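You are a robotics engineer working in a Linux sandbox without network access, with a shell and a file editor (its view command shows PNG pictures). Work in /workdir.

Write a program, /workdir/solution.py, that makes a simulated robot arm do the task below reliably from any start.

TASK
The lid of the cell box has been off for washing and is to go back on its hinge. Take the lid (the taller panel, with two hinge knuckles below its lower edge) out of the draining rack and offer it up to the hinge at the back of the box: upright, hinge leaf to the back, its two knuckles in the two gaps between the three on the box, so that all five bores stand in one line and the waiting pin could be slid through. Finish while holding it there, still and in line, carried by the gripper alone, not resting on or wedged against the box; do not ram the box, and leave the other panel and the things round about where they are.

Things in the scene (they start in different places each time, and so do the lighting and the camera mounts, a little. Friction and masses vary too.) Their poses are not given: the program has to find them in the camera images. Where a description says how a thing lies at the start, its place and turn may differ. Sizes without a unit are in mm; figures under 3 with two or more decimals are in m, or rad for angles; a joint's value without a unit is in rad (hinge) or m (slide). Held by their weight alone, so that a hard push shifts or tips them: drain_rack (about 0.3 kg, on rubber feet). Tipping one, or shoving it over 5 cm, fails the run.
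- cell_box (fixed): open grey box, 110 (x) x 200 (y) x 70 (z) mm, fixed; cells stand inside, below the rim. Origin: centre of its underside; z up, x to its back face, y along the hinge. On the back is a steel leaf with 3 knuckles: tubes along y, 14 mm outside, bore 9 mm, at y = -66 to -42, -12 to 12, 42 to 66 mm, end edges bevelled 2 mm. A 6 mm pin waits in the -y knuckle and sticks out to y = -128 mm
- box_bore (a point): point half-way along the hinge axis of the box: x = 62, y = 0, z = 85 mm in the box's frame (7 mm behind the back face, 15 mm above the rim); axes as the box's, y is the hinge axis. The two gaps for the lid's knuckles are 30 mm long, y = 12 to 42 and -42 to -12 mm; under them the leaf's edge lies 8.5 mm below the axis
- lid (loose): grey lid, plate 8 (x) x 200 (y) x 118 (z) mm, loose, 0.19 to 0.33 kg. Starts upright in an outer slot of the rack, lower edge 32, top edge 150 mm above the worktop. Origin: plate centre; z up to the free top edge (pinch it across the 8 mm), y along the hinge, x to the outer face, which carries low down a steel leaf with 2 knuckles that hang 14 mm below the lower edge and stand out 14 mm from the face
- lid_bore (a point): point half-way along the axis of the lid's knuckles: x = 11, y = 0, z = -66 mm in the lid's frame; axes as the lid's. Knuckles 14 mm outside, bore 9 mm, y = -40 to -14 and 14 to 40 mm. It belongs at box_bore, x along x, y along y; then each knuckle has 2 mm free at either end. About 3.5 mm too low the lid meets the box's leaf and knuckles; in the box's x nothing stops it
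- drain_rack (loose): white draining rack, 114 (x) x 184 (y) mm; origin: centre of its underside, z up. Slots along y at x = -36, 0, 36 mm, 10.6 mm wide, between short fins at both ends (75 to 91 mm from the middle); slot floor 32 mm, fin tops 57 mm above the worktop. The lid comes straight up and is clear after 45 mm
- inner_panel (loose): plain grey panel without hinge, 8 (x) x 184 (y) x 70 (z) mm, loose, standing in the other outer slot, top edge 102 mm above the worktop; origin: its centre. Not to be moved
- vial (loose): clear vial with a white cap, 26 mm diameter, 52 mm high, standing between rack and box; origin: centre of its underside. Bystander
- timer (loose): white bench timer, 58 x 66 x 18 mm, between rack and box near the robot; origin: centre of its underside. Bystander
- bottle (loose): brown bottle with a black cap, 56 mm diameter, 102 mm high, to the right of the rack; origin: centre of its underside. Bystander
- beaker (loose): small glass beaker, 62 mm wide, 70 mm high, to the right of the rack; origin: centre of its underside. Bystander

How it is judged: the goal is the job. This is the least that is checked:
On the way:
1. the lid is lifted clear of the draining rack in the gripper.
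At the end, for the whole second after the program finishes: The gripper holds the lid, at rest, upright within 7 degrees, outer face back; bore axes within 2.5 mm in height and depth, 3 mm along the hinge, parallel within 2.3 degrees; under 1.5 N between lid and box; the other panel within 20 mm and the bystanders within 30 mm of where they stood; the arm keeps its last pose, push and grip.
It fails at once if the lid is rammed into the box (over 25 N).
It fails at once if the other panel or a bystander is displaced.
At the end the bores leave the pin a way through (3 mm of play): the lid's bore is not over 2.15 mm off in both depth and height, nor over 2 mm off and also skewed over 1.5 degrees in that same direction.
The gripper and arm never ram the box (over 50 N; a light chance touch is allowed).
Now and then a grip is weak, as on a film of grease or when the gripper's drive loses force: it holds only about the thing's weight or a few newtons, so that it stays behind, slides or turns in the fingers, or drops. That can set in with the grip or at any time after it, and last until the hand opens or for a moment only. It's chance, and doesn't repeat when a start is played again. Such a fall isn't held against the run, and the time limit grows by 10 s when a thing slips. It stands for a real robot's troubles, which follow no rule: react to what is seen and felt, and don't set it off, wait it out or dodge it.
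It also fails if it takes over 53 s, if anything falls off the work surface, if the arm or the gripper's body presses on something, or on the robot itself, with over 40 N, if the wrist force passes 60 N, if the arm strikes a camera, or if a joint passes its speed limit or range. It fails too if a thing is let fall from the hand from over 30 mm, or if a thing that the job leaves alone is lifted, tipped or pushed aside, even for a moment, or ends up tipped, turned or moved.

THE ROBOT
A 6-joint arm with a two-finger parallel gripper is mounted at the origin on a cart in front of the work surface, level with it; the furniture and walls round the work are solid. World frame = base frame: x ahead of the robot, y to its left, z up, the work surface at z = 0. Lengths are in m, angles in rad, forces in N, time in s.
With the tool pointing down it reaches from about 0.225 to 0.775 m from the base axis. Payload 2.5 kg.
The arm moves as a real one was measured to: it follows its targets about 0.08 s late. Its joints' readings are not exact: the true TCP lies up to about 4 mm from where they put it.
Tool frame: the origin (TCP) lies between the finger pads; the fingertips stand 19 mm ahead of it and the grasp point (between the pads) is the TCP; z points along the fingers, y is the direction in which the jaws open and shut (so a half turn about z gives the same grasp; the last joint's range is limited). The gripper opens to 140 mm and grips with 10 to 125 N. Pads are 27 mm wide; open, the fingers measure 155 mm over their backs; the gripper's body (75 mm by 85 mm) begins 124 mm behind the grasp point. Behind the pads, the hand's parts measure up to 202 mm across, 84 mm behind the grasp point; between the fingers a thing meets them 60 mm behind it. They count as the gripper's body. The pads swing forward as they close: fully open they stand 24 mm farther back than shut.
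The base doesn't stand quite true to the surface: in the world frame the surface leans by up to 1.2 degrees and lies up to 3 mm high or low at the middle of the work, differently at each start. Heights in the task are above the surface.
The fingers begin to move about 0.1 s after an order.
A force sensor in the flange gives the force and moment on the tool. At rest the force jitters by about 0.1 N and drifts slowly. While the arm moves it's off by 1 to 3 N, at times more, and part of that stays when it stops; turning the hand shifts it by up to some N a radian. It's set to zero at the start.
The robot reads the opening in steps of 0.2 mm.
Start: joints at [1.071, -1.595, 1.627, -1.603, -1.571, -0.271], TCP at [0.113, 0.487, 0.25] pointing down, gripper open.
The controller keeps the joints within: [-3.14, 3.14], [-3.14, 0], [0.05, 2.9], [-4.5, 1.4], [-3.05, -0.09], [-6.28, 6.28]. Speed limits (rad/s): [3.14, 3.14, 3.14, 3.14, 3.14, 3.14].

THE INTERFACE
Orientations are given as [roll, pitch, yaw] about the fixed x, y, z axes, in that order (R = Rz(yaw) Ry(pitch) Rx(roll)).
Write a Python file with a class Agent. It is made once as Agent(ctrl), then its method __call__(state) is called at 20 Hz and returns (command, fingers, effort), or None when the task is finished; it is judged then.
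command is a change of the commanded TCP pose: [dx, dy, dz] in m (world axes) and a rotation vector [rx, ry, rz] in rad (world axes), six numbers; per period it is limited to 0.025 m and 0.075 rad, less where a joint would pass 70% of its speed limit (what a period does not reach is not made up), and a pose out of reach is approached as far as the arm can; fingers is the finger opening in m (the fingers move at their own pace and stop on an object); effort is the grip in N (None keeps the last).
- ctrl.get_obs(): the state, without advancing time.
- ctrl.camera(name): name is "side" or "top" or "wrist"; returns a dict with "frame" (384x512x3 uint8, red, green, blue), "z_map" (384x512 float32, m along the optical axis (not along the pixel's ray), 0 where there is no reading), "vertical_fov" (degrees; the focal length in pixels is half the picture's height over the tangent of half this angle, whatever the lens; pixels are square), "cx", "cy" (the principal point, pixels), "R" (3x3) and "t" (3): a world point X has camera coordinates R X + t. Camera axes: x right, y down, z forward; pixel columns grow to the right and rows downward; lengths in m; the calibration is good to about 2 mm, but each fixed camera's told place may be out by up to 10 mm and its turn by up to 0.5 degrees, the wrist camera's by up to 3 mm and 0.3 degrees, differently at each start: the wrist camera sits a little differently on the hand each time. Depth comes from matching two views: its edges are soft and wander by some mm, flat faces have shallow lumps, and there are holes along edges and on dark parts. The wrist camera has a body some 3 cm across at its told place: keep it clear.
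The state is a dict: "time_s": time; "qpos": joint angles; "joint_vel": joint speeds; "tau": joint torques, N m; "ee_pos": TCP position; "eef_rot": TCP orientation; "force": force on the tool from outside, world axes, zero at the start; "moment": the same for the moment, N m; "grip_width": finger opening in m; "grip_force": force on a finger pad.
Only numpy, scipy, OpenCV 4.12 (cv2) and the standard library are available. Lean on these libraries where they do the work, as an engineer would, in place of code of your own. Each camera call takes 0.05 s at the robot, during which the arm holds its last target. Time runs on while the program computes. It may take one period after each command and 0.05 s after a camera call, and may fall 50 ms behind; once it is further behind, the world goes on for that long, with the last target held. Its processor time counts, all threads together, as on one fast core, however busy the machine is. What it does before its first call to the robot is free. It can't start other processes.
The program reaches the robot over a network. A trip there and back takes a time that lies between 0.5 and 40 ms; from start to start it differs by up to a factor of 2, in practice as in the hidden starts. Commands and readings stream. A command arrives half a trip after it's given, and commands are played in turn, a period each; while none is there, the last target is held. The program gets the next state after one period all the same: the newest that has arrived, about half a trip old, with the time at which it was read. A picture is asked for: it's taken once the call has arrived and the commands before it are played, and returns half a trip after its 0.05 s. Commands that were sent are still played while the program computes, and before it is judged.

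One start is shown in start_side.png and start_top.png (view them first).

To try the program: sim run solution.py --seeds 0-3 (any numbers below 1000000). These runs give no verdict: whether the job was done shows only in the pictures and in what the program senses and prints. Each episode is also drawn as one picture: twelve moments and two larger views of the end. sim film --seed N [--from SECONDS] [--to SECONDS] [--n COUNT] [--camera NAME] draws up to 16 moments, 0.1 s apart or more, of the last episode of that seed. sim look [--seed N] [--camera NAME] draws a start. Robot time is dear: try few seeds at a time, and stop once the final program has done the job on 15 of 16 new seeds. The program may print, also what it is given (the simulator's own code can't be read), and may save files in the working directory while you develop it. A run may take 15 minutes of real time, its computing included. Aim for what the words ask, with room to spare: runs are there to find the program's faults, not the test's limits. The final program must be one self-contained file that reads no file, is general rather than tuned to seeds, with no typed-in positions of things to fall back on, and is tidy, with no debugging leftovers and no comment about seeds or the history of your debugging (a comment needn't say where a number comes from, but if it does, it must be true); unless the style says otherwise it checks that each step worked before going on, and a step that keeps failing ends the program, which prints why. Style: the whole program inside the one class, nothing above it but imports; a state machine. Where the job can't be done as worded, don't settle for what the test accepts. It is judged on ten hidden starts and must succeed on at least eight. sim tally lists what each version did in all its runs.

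View /workdir/start_side.png

View /workdir/start_top.png

```bash
cd /workdir; ls -la; sim --help; sim run --help; sim look --help; sim film --help; nproc; python3 -c "import matplotlib; print(matplotlib.__version__)"; python3 --version
```

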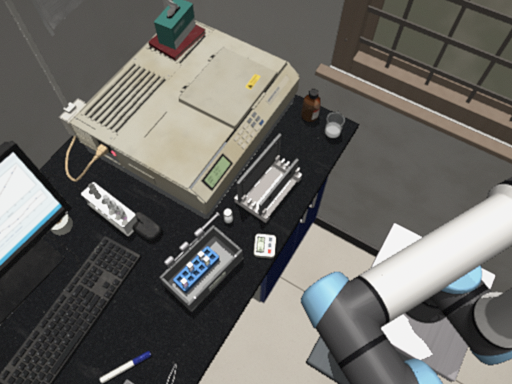

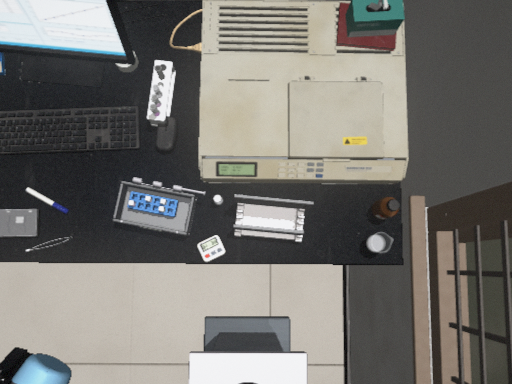

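```text
total 616
drwxr-xr-x  3 agent agent   4096 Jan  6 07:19 .
drwxr-xr-x 23 root  root    4096 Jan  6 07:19 ..
drwxr-xr-x  2 agent agent   4096 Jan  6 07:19 pics
-rw-r--r--  1 agent agent 315939 Jan  1  1970 start_side.png
-rw-r--r--  1 agent agent 297929 Jan  1  1970 start_top.png
usage: sim [-h] {run,look,film,tally} ...

positional arguments:
  {run,look,film,tally}

options:
  -h, --help            show this help message and exit
usage: sim run [-h] [--seeds SEEDS] [--film] program

positional arguments:
  program

options:
  -h, --help     show this help message and exit
  --seeds SEEDS
  --film
usage: sim look [-h] [--seed SEED] [--camera CAMERA]

options:
  -h, --help       show this help message and exit
  --seed SEED
  --camera CAMERA
usage: sim film [-h] [--seed SEED] [--from START] [--to STOP] [--n N]
                [--camera CAMERA]

options:
  -h, --help       show this help message and exit
  --seed SEED
  --from START
  --to STOP
  --n N
  --camera CAMERA
4
Python 3.13.15
Traceback (most recent call last):
  File "<string>", line 1, in <module>
    import matplotlib; print(matplotlib.__version__)
    ^^^^^^^^^^^^^^^^^
ModuleNotFoundError: No module named 'matplotlib'
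```

```bash
cd /workdir; sim look --seed 0; sim look --seed 1 --camera top; sim look --seed 2 --camera top; sim look --seed 0 --camera wrist; ls pics; sim tally
```

```text
picture: /workdir/pics/look_1.png
picture: /workdir/pics/look_2.png
picture: /workdir/pics/look_3.png
picture: /workdir/pics/look_4.png
look_1.png
look_2.png
look_3.png
look_4.png
no runs yet
```

View /workdir/pics/look_1.png

View /workdir/pics/look_2.png

View /workdir/pics/look_3.png

View /workdir/pics/look_4.png

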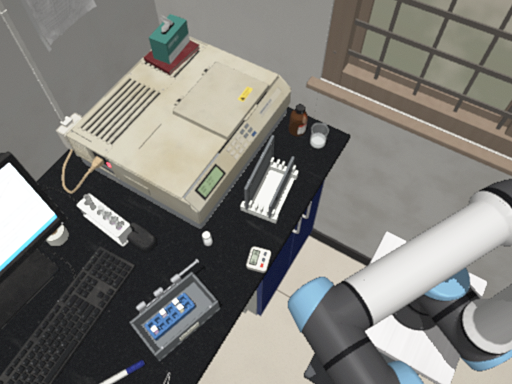

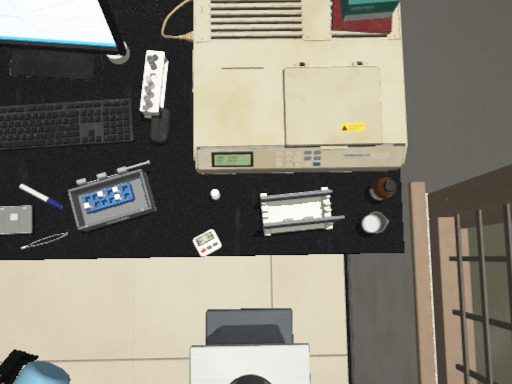

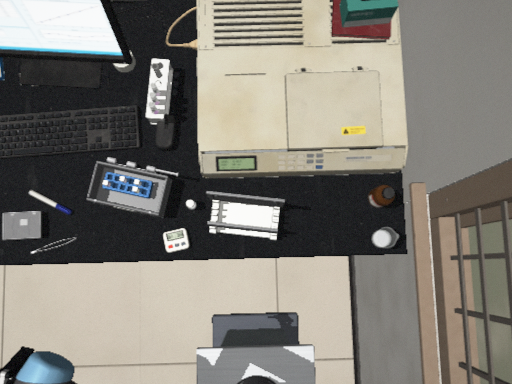

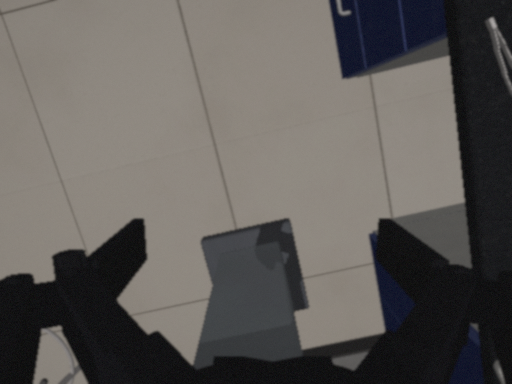

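```bash
cd /workdir; mkdir -p dev data; cat > dev/p0.py <<'E'
import numpy as np, pickle, time
class Agent:
    def __init__(s, ctrl): s.c=ctrl; s.n=0
    def __call__(s, st):
        s.n+=1
        if s.n==1:
            d={n:s.c.camera(n) for n in ('top','side','wrist')}
            d['st']=st
            pickle.dump(d,open('/workdir/data/s_%d.pkl'%int(time.time()*1000),'wb'))
            print(st)
            for n in ('top','side','wrist'):
                c=d[n]; print(n,c['vertical_fov'],c['cx'],c['cy'],c['R'],-c['R'].T@c['t'])
        if s.n>2: return None
        return [0]*6,0.14,None
E
sim run dev/p0.py --seeds 0-3; ls data
```

```text
seed 0: ran (1.57 s)
  peaks (forces smoothed over 0.04 s; joint_speed as a share of its limit): {'wrist_N': 0.04, 'joint_speed': 0.0}
  printed:
    {'time_s': 0.0, 'qpos': array([ 1.0707  , -1.5945  ,  1.6272  , -1.6035  , -1.5708  , -0.271308]), 'joint_vel': array([ 0.00082359, -0.00087537, -0.00261735, -0.00116479, -0.00254412,
            0.0003326 ]), 'tau': array([ 6.13339644e-02, -2.29818526e+01, -2.36794764e+01, -2.68166548e+00,
           -8.80637495e-03,  2.12987700e-02]), 'ee_pos': array([0.11340005, 0.4869793 , 0.25019886]), 'eef_rot': array([ 3.14158813e+00, -2.55445470e-06,  1.34200800e+00]), 'force': array([0., 0., 0.]), 'moment': array([-4.76335004e-05, -6.70218568e-04,  4.05422182e-04]), 'grip_force': 0.0, 'grip_width': 0.14007}
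    top 41.54492050820475 252.07333068828873 203.74304075843864 [[-2.00969677e-04 -9.99955448e-01 -9.43728384e-03]
     [-9.92040472e-01  1.38769711e-03 -1.25911783e-01]
     [ 1.25919269e-01  9.33686306e-03 -9.91996553e-01]] [ 0.38654278 -0.00331916  1.39057326]
    side 45.14124351959038 250.08946184855222 191.07541374649762 [[-0.85325582 -0.52138629 -0.01052839]
     [-0.44902133  0.7447972  -0.49361623]
     [ 0.26520625 -0.41645345 -0.8696161 ]] [0.17652902 0.53239459 1.22999873]
    wrist 58.25705547199655 254.06412164753235 192.59563047158076 [[ 9.73846081e-01 -2.27208594e-01 -2.54648837e-04]
     [-2.22143316e-01 -9.52369773e-01  2.08911854e-01]
     [-4.77090886e-02 -2.03391422e-01 -9.77934442e-01]] [0.12604572 0.55646756 0.45540576]
seed 1: ran (1.58 s)
  peaks (forces smoothed over 0.04 s; joint_speed as a share of its limit): {'wrist_N': 0.03, 'joint_speed': 0.0}
  printed:
    {'time_s': 0.0, 'qpos': array([ 1.0707  , -1.5945  ,  1.6272  , -1.6035  , -1.5708  , -0.271296]), 'joint_vel': array([-0.0005195 ,  0.00040154, -0.00171781, -0.0002034 ,  0.00237883,
            0.00181887]), 'tau': array([ -0.42479183, -22.25231919, -23.69809772,  -2.70910491,
             0.03357564,   0.04942659]), 'ee_pos': array([0.11340005, 0.4869793 , 0.25019886]), 'eef_rot': array([ 3.14158813e+00, -2.55450898e-06,  1.34199600e+00]), 'force': array([0., 0., 0.]), 'moment': array([0.00776821, 0.00517851, 0.00292715]), 'grip_force': 0.0, 'grip_width': 0.14007}
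    top 41.54492050820475 252.07333068828873 203.74304075843864 [[-0.01902832 -0.99981288  0.00348279]
     [-0.99614091  0.01865969 -0.08576185]
     [ 0.08568081 -0.00510125 -0.99630958]] [0.40376268 0.00449166 1.38237455]
    side 45.14124351959038 250.08946184855222 191.07541374649762 [[-0.86827868 -0.49588413  0.01382267]
     [-0.43856956  0.75430429 -0.48855068]
     [ 0.23183803 -0.43026034 -0.87242602]] [0.21446256 0.55199545 1.24962357]
    wrist 58.25705547199655 254.06412164753235 192.59563047158076 [[ 9.73846090e-01 -2.27208558e-01 -2.54601048e-04]
     [-2.22143292e-01 -9.52369785e-01  2.08911824e-01]
     [-4.77090287e-02 -2.03391405e-01 -9.77934448e-01]] [0.12604657 0.55646723 0.45540611]
seed 2: ran (1.58 s)
  peaks (forces smoothed over 0.04 s; joint_speed as a share of its limit): {'wrist_N': 0.02, 'joint_speed': 0.0}
  printed:
    {'time_s': 0.0, 'qpos': array([ 1.0707  , -1.5945  ,  1.6272  , -1.6035  , -1.5708  , -0.271296]), 'joint_vel': array([-0.00089726, -0.00069135,  0.00099038,  0.00120902,  0.0004355 ,
           -0.00149627]), 'tau': array([ 1.79607241e-01, -2.32808388e+01, -2.36701297e+01, -2.67476052e+00,
           -4.67685549e-05, -3.82030372e-02]), 'ee_pos': array([0.11340005, 0.4869793 , 0.25019886]), 'eef_rot': array([ 3.14158813e+00, -2.55450898e-06,  1.34199600e+00]), 'force': array([0., 0., 0.]), 'moment': array([-0.00011925,  0.00112855,  0.00085103]), 'grip_force': 0.0, 'grip_width': 0.14007}
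    top 41.54492050820475 252.07333068828873 203.74304075843864 [[-0.0298301  -0.99932452 -0.02146313]
     [-0.9913101   0.03232951 -0.12751114]
     [ 0.1281189   0.01747295 -0.99160488]] [ 0.3656978  -0.0260623   1.41206872]
    side 45.14124351959038 250.08946184855222 191.07541374649762 [[-0.84628514 -0.53197925 -0.02827626]
     [-0.45522884  0.7497182  -0.48030129]
     [ 0.27670954 -0.39359967 -0.87664766]] [0.1956072  0.53078493 1.24636234]
    wrist 58.25705547199655 254.06412164753235 192.59563047158076 [[ 9.73846088e-01 -2.27208566e-01 -2.54645354e-04]
     [-2.22143276e-01 -9.52369722e-01  2.08912128e-01]
     [-4.77091415e-02 -2.03391691e-01 -9.77934383e-01]] [0.12604355 0.55646845 0.45540439]
seed 3: ran (1.58 s)
  peaks (forces smoothed over 0.04 s; joint_speed as a share of its limit): {'wrist_N': 0.04, 'joint_speed': 0.0}
  printed:
    {'time_s': 0.0, 'qpos': array([ 1.0707  , -1.5945  ,  1.6272  , -1.6035  , -1.570788, -0.271296]), 'joint_vel': array([-0.00070451,  0.00112794,  0.0002145 ,  0.00133396, -0.00081184,
           -0.00114007]), 'tau': array([ 5.61310105e-01, -2.33883737e+01, -2.36777084e+01, -2.61336341e+00,
            5.98634882e-02, -7.63369405e-03]), 'ee_pos': array([0.11339663, 0.48698117, 0.25019886]), 'eef_rot': array([-3.14158562e+00, -5.77027209e-06,  1.34199600e+00]), 'force': array([0., 0., 0.]), 'moment': array([-0.00611548,  0.00095785,  0.00466199]), 'grip_force': 0.0, 'grip_width': 0.14007}
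    top 41.54492050820475 252.07333068828873 203.74304075843864 [[-0.01219928 -0.99989578 -0.00772001]
     [-0.99153906  0.01309444 -0.12914652]
     [ 0.12923415  0.0060792  -0.99159547]] [ 0.35756552 -0.01472363  1.40174154]
    side 45.14124351959038 250.08946184855222 191.07541374649762 [[-0.81116832 -0.58480763 -0.00244889]
     [-0.5055102   0.70327055 -0.49986995]
     [ 0.29405    -0.40424073 -0.86609701]] [0.1511164  0.54025999 1.23132009]
    wrist 58.25705547199655 254.06412164753235 192.59563047158076 [[ 9.73846053e-01 -2.27208716e-01 -2.54490664e-04]
     [-2.22143470e-01 -9.52369745e-01  2.08911819e-01]
     [-4.77089554e-02 -2.03391417e-01 -9.77934449e-01]] [0.12604484 0.55646759 0.45540628]
seed 0 drawn, picture: /workdir/pics/film_4_0.png
seed 1 drawn, picture: /workdir/pics/film_4_1.png
seed 2 drawn, picture: /workdir/pics/film_4_2.png
seed 3 drawn, picture: /workdir/pics/film_4_3.png
4 run
s_1799220024863.pkl
s_1799220024885.pkl
s_1799220024917.pkl
s_1799220025487.pkl
```

```bash
cd /workdir; cat > dev/u.py <<'E'
import numpy as np, pickle, cv2, glob
from scipy.spatial.transform import Rotation as Rot
np.set_printoptions(precision=4,suppress=True,linewidth=160)
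def cloud(c):
    z=c['z_map'];h,w=z.shape;f=h/2/np.tan(np.radians(c['vertical_fov'])/2)
    v,u=np.mgrid[:h,:w]
    P=np.stack([(u-c['cx'])/f*z,(v-c['cy'])/f*z,z],-1)
    return (P-c['t'])@c['R']
def hm(c,lo=-.01,hi=.17):
    P=cloud(c); g=np.clip((P[...,2]-lo)/(hi-lo),0,1)
    im=cv2.applyColorMap((g*255).astype(np.uint8),cv2.COLORMAP_TURBO); im[c['z_map']==0]=0
    return im
def up(im,k,i=cv2.INTER_NEAREST): return cv2.resize(im,None,fx=k,fy=k,interpolation=i)
E
cat > dev/v0.py <<'E'
from u import *
rows=[]
for f in sorted(glob.glob('../data/s_*.pkl')):
    d=pickle.load(open(f,'rb'));c=d['top']
    rows.append(np.hstack([up(c['frame'][140:280,50:420,::-1],2),up(hm(c)[140:280,50:420],2)]))
cv2.imwrite('../pics/a.png',np.vstack(rows))
st=d['st'];R=Rot.from_euler('xyz',st['eef_rot']).as_matrix();c=d['wrist']
print(R.T@(-c['R'].T@c['t']-st['ee_pos']));print(R.T@c['R'].T)
E
cd dev; python3 v0.py
```

View /workdir/pics/a.png

```text
[ 0.0705 -0.0034 -0.2052]
[[-0.0004 -0.9779 -0.2089]
 [ 1.     -0.0003 -0.0003]
 [ 0.0002 -0.2089  0.9779]]
```

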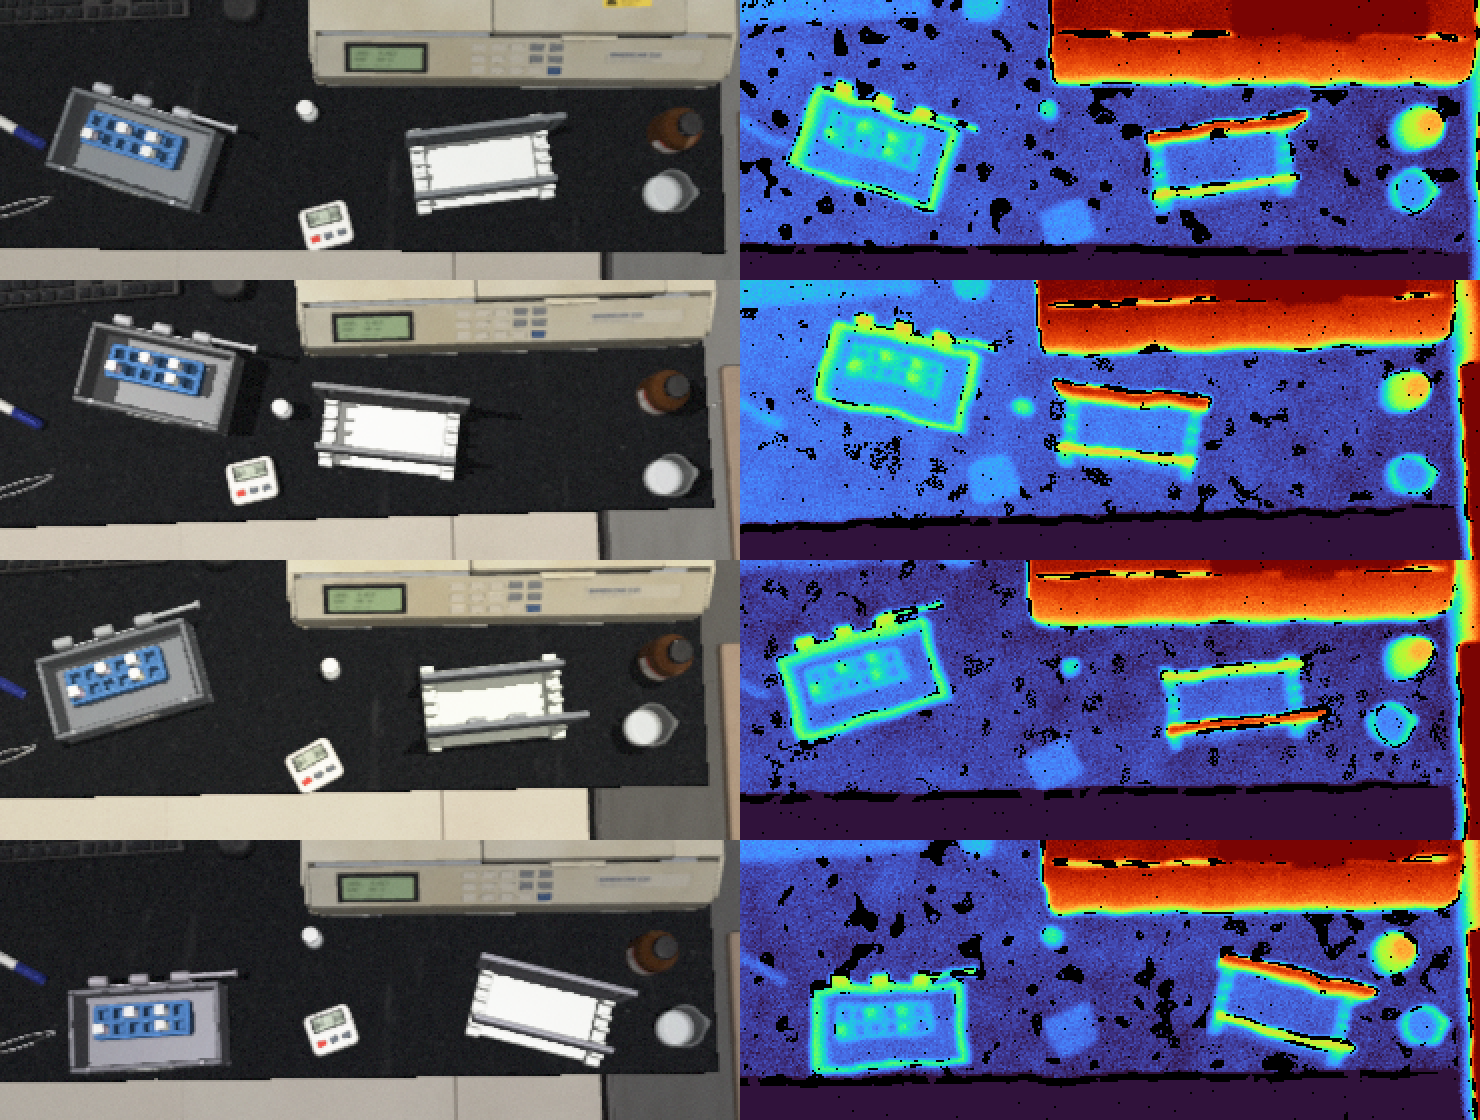

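```bash
cd /workdir; cat > dev/coarse.py <<'E'
from u import *
import time
def survey(c):
    P=cloud(c)[c['z_map']>0]
    P=P[(P[:,0]>0.2)&(np.hypot(P[:,0],P[:,1])<0.8)]
    T=P[np.abs(P[:,2])<0.03][::5]
    A=np.c_[T[:,:2],np.ones(len(T))]; keep=np.ones(len(T),bool)
    for tol in (.012,.008,.005,.004):
        pl=np.linalg.lstsq(A[keep],T[keep,2],rcond=None)[0]; keep=np.abs(A@pl-T[:,2])<tol
    h=P[:,2]-P[:,:2]@pl[:2]-pl[2]
    g=.004; org=np.array([.2,-.7]); H=np.zeros((150,350),np.float32)
    ij=((P[:,:2]-org)/g).astype(int); ok=(ij>=0).all(1)&(ij<H.shape).all(1)
    np.maximum.at(H,tuple(ij[ok].T),h[ok])
    def find(img,tpl):
        best=(-9,)
        a=(np.arange(71)-35)*g; X,Y=np.meshgrid(a,a,indexing='ij')
        for yaw in np.radians(np.arange(-60,61,3)):
            x=X*np.cos(yaw)+Y*np.sin(yaw); y=-X*np.sin(yaw)+Y*np.cos(yaw)
            pos,neg=tpl(np.abs(x),np.abs(y))
            S=cv2.filter2D(img[0],-1,(pos/pos.sum()).astype(np.float32))-cv2.filter2D(img[1],-1,(neg/neg.sum()).astype(np.float32))
            i=np.unravel_index(S.argmax(),S.shape)
            if S[i]>best[0]: best=(S[i],org+(np.array(i)+.5)*g,yaw)
        return best
    band=lambda lo,hi:((H>lo)&(H<hi)).astype(np.float32)
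    def boxt(x,y):
        d=np.maximum(x-.055,y-.1); return np.abs(d+.002)<.005,(d>.012)&(d<.025)
    def lidt(x,y):
        return (x<.005)&(y<.1),(x<.03)&(y<.12)&((x>.014)|(y>.108))
    return pl,find((band(.045,.1),band(.045,9)),boxt),find((band(.12,.17),band(.12,9)),lidt),H
if __name__=='__main__':
  for f in sorted(glob.glob('../data/s_*.pkl')):
    d=pickle.load(open(f,'rb'));t=time.time();r=survey(d['top']);print(r[:3],time.time()-t)
    H=r[3]; print([ (round(.2+i*.004,3),round(float(H[i,125]),3)) for i in range(98,150,3)])
E
cd dev; python3 coarse.py
```

```text
(array([-0.0013,  0.0119,  0.0046]), (np.float32(0.6888983), array([0.53 , 0.366]), np.float64(-0.3141592653589793)), (np.float32(0.768595), array([ 0.546, -0.09 ]), np.float64(0.10471975511965978))) 0.7066521644592285
[(0.592, 0.0), (0.604, 0.0), (0.616, 0.131), (0.628, 0.139), (0.64, 0.144), (0.652, 0.174), (0.664, 0.177), (0.676, 0.179), (0.688, 0.176), (0.7, 0.178), (0.712, 0.179), (0.724, 0.178), (0.736, 0.18), (0.748, 0.176), (0.76, 0.178), (0.772, 0.18), (0.784, 0.0), (0.796, 0.0)]
(array([0.0094, 0.0174, 0.0023]), (np.float32(0.7285816), array([0.594, 0.33 ]), np.float64(-0.2617993877991494)), (np.float32(0.80991733), array([0.546, 0.006]), np.float64(-0.10471975511965978))) 0.6651721000671387
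[(0.592, 0.007), (0.604, 0.003), (0.616, 0.128), (0.628, 0.146), (0.64, 0.153), (0.652, 0.167), (0.664, 0.18), (0.676, 0.183), (0.688, 0.184), (0.7, 0.179), (0.712, 0.181), (0.724, 0.177), (0.736, 0.181), (0.748, 0.174), (0.76, 0.174), (0.772, 0.178), (0.784, 0.0), (0.796, 0.0)]
(array([-0.0177,  0.0053,  0.0098]), (np.float32(0.7628205), array([0.538, 0.37 ]), np.float64(0.2617993877991494)), (np.float32(0.73364323), array([ 0.466, -0.118]), np.float64(0.10471975511965978))) 0.6637370586395264
[(0.592, 0.0), (0.604, 0.127), (0.616, 0.141), (0.628, 0.149), (0.64, 0.17), (0.652, 0.174), (0.664, 0.178), (0.676, 0.178), (0.688, 0.183), (0.7, 0.181), (0.712, 0.18), (0.724, 0.182), (0.736, 0.178), (0.748, 0.18), (0.76, 0.181), (0.772, 0.178), (0.784, 0.0), (0.796, 0.0)]
(array([ 0.0161, -0.0018, -0.007 ]), (np.float32(0.70714647), array([0.462, 0.338]), np.float64(0.05235987755982989)), (np.float32(0.8425197), array([ 0.514, -0.194]), np.float64(-0.2617993877991494))) 0.667212724685669
[(0.592, 0.0), (0.604, 0.128), (0.616, 0.14), (0.628, 0.148), (0.64, 0.166), (0.652, 0.176), (0.664, 0.181), (0.676, 0.179), (0.688, 0.178), (0.7, 0.175), (0.712, 0.175), (0.724, 0.174), (0.736, 0.175), (0.748, 0.179), (0.76, 0.177), (0.772, 0.176), (0.784, 0.0), (0.796, 0.0)]
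```

```bash
cd /workdir; python3 - <<'E'
s=open('dev/coarse.py').read().split("if __name__")[0].replace("from u import *","")
u=open('dev/u.py').read()
open('dev/p1.py','w').write(u+s+'''
class Agent:
    def __init__(s,c): s.c=c; s.g=s.run(); s.w=0.14; s.log=[]; s.tr=[]
    def __call__(s,st):
        s.st=st; s.tr.append(st)
        try: return next(s.g)
        except StopIteration: return None
    def go(s,p,yaw,v=0.3):
        R=Rot.from_euler('xyz',[np.pi,0,yaw]); p=np.array(p)
        dp=p-s.p; dr=np.array([0,0,yaw-s.yaw]); s.yaw=yaw
        n=int(max(np.linalg.norm(dp)/v,np.linalg.norm(dr)/0.9,0.3)*1.5/.05)+1
        k=np.diff((1-np.cos(np.linspace(0,np.pi,n+1)))/2)
        for a in k: yield np.r_[dp,dr]*a,s.w,None
        s.p=p
        for i in range(7): yield np.zeros(6),s.w,None
        print(round(s.st['time_s'],2),s.st['ee_pos']-p,s.st['eef_rot'],yaw,s.st['force'])
    def snap(s,tag): s.log.append((tag,s.st,s.c.camera('wrist')))
    def run(s):
        s.p=s.st['ee_pos'].copy(); s.yaw=s.st['eef_rot'][2]
        top=s.c.camera('top')
        pl,(_,b,by),(_,l,ly),H=survey(top)
        ex=np.array([np.cos(by),np.sin(by)]); hb=b+.062*ex
        yield from s.go([*hb,0.22],by-np.pi/2); s.snap('box')
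        yield from s.go([*hb,0.15],by-np.pi/2); s.snap('box')
        yield from s.go([*(hb-.06*ex),0.15],by-np.pi/2); s.snap('box')
        s.w=0.05
        yield from s.go([*hb,0.24],by-np.pi/2)
        ex=np.array([np.cos(ly),np.sin(ly)])
        yield from s.go([*l,0.24],ly-np.pi/2); s.snap('lid')
        yield from s.go([*(l+.05*ex),0.24],ly-np.pi/2); s.snap('lid')
        yield from s.go([*(l-.05*ex),0.24],ly-np.pi/2); s.snap('lid')
        yield from s.go([*l,0.19],ly-np.pi/2); s.snap('lid')
        pickle.dump(dict(top=top,log=s.log,tr=s.tr,coarse=(pl,b,by,l,ly)),open('/workdir/data/v_%.0f_%.0f.pkl'%(b[0]*1e3,b[1]*1e3),'wb'))
''')
E
sim run dev/p1.py --seeds 0-1; ls data
cat > dev/v1.py <<'E'
from u import *
import sys
for k,f in enumerate(sorted(glob.glob('../data/v_*.pkl'))):
    d=pickle.load(open(f,'rb'))
    ims=[c['frame'][...,::-1] for t,s,c in d['log']];hs=[hm(c) for t,s,c in d['log']]
    cv2.imwrite('../pics/a%d.png'%k,np.vstack([np.hstack(ims[:4]),np.hstack(hs[:4]),np.hstack(ims[4:]+[hs[6]])]))
E
cd dev; python3 v1.py
```

View /workdir/pics/a0.png

View /workdir/pics/a1.png

```text
seed 0: ran (15.62 s, 0.53 s of it while the program computed)
  peaks (forces smoothed over 0.04 s; joint_speed as a share of its limit): {'wrist_N': 2.21, 'joint_speed': 0.3}
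  printed:
    6.34 [-0. -0. -0.] [ 3.1416  0.     -1.885 ] -1.8849555921538759 [ -3.9265 -15.8875  -0.759 ]
    7.21 [ 0. -0. -0.] [ 3.1416 -0.     -1.885 ] -1.8849555921538759 [ -4.5121 -16.1326   0.0035]
    8.07 [-0.  0.  0.] [-3.1416  0.     -1.8849] -1.8849555921538759 [ -3.5486 -16.048   -0.1638]
    9.03 [ 0. -0. -0.] [-3.1416 -0.     -1.885 ] -1.8849555921538759 [ -3.9465 -16.1141  -0.511 ]
    11.57 [-0. -0.  0.] [-3.1416 -0.     -1.4661] -1.4660765716752369 [ -1.1671 -16.2497  -0.6147]
    12.43 [ 0.  0. -0.] [ 3.1416  0.     -1.4661] -1.4660765716752369 [ -1.02   -15.9589  -0.4198]
    13.39 [-0. -0.  0.] [-3.1416 -0.     -1.4661] -1.4660765716752369 [ -0.34   -16.4736  -0.0938]
    14.26 [ 0.  0. -0.] [ 3.1416  0.     -1.4661] -1.4660765716752369 [ -0.983  -16.0986  -0.1755]
seed 1: ran (15.32 s, 0.7 s of it while the program computed)
  peaks (forces smoothed over 0.04 s; joint_speed as a share of its limit): {'wrist_N': 2.2, 'joint_speed': 0.38}
  printed:
    5.56 [ 0. -0.  0.] [ 3.1416 -0.     -1.309 ] -1.3089969389957472 [-8.1914  7.6166  0.5251]
    6.42 [ 0. -0. -0.] [ 3.1416 -0.     -1.309 ] -1.3089969389957472 [-8.8505  7.4397  0.1426]
    7.29 [-0.  0.  0.] [-3.1416  0.     -1.309 ] -1.3089969389957472 [-7.8788  6.6007  0.1597]
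    8.26 [ 0. -0. -0.] [ 3.1416 -0.     -1.309 ] -1.3089969389957472 [-7.8586  6.7884  0.3166]
    11.26 [-0. -0. -0.] [ 3.1416  0.     -1.4661] -1.4660765716752369 [-7.4026  8.3532 -0.1192]
    12.12 [ 0.  0. -0.] [ 3.1416  0.     -1.4661] -1.4660765716752369 [-7.6945  7.0534 -0.0544]
    13.09 [-0. -0.  0.] [-3.1416 -0.     -1.4661] -1.4660765716752369 [-7.1531  8.0577 -0.2979]
    13.96 [-0.  0. -0.] [ 3.1416  0.     -1.4661] -1.4660765716752369 [-8.0443  8.3878 -0.4159]
seed 0 drawn, picture: /workdir/pics/film_6_0.png
seed 1 drawn, picture: /workdir/pics/film_6_1.png
2 run
s_1799220024863.pkl
s_1799220024885.pkl
s_1799220024917.pkl
s_1799220025487.pkl
v_530_366.pkl
v_538_370.pkl
```

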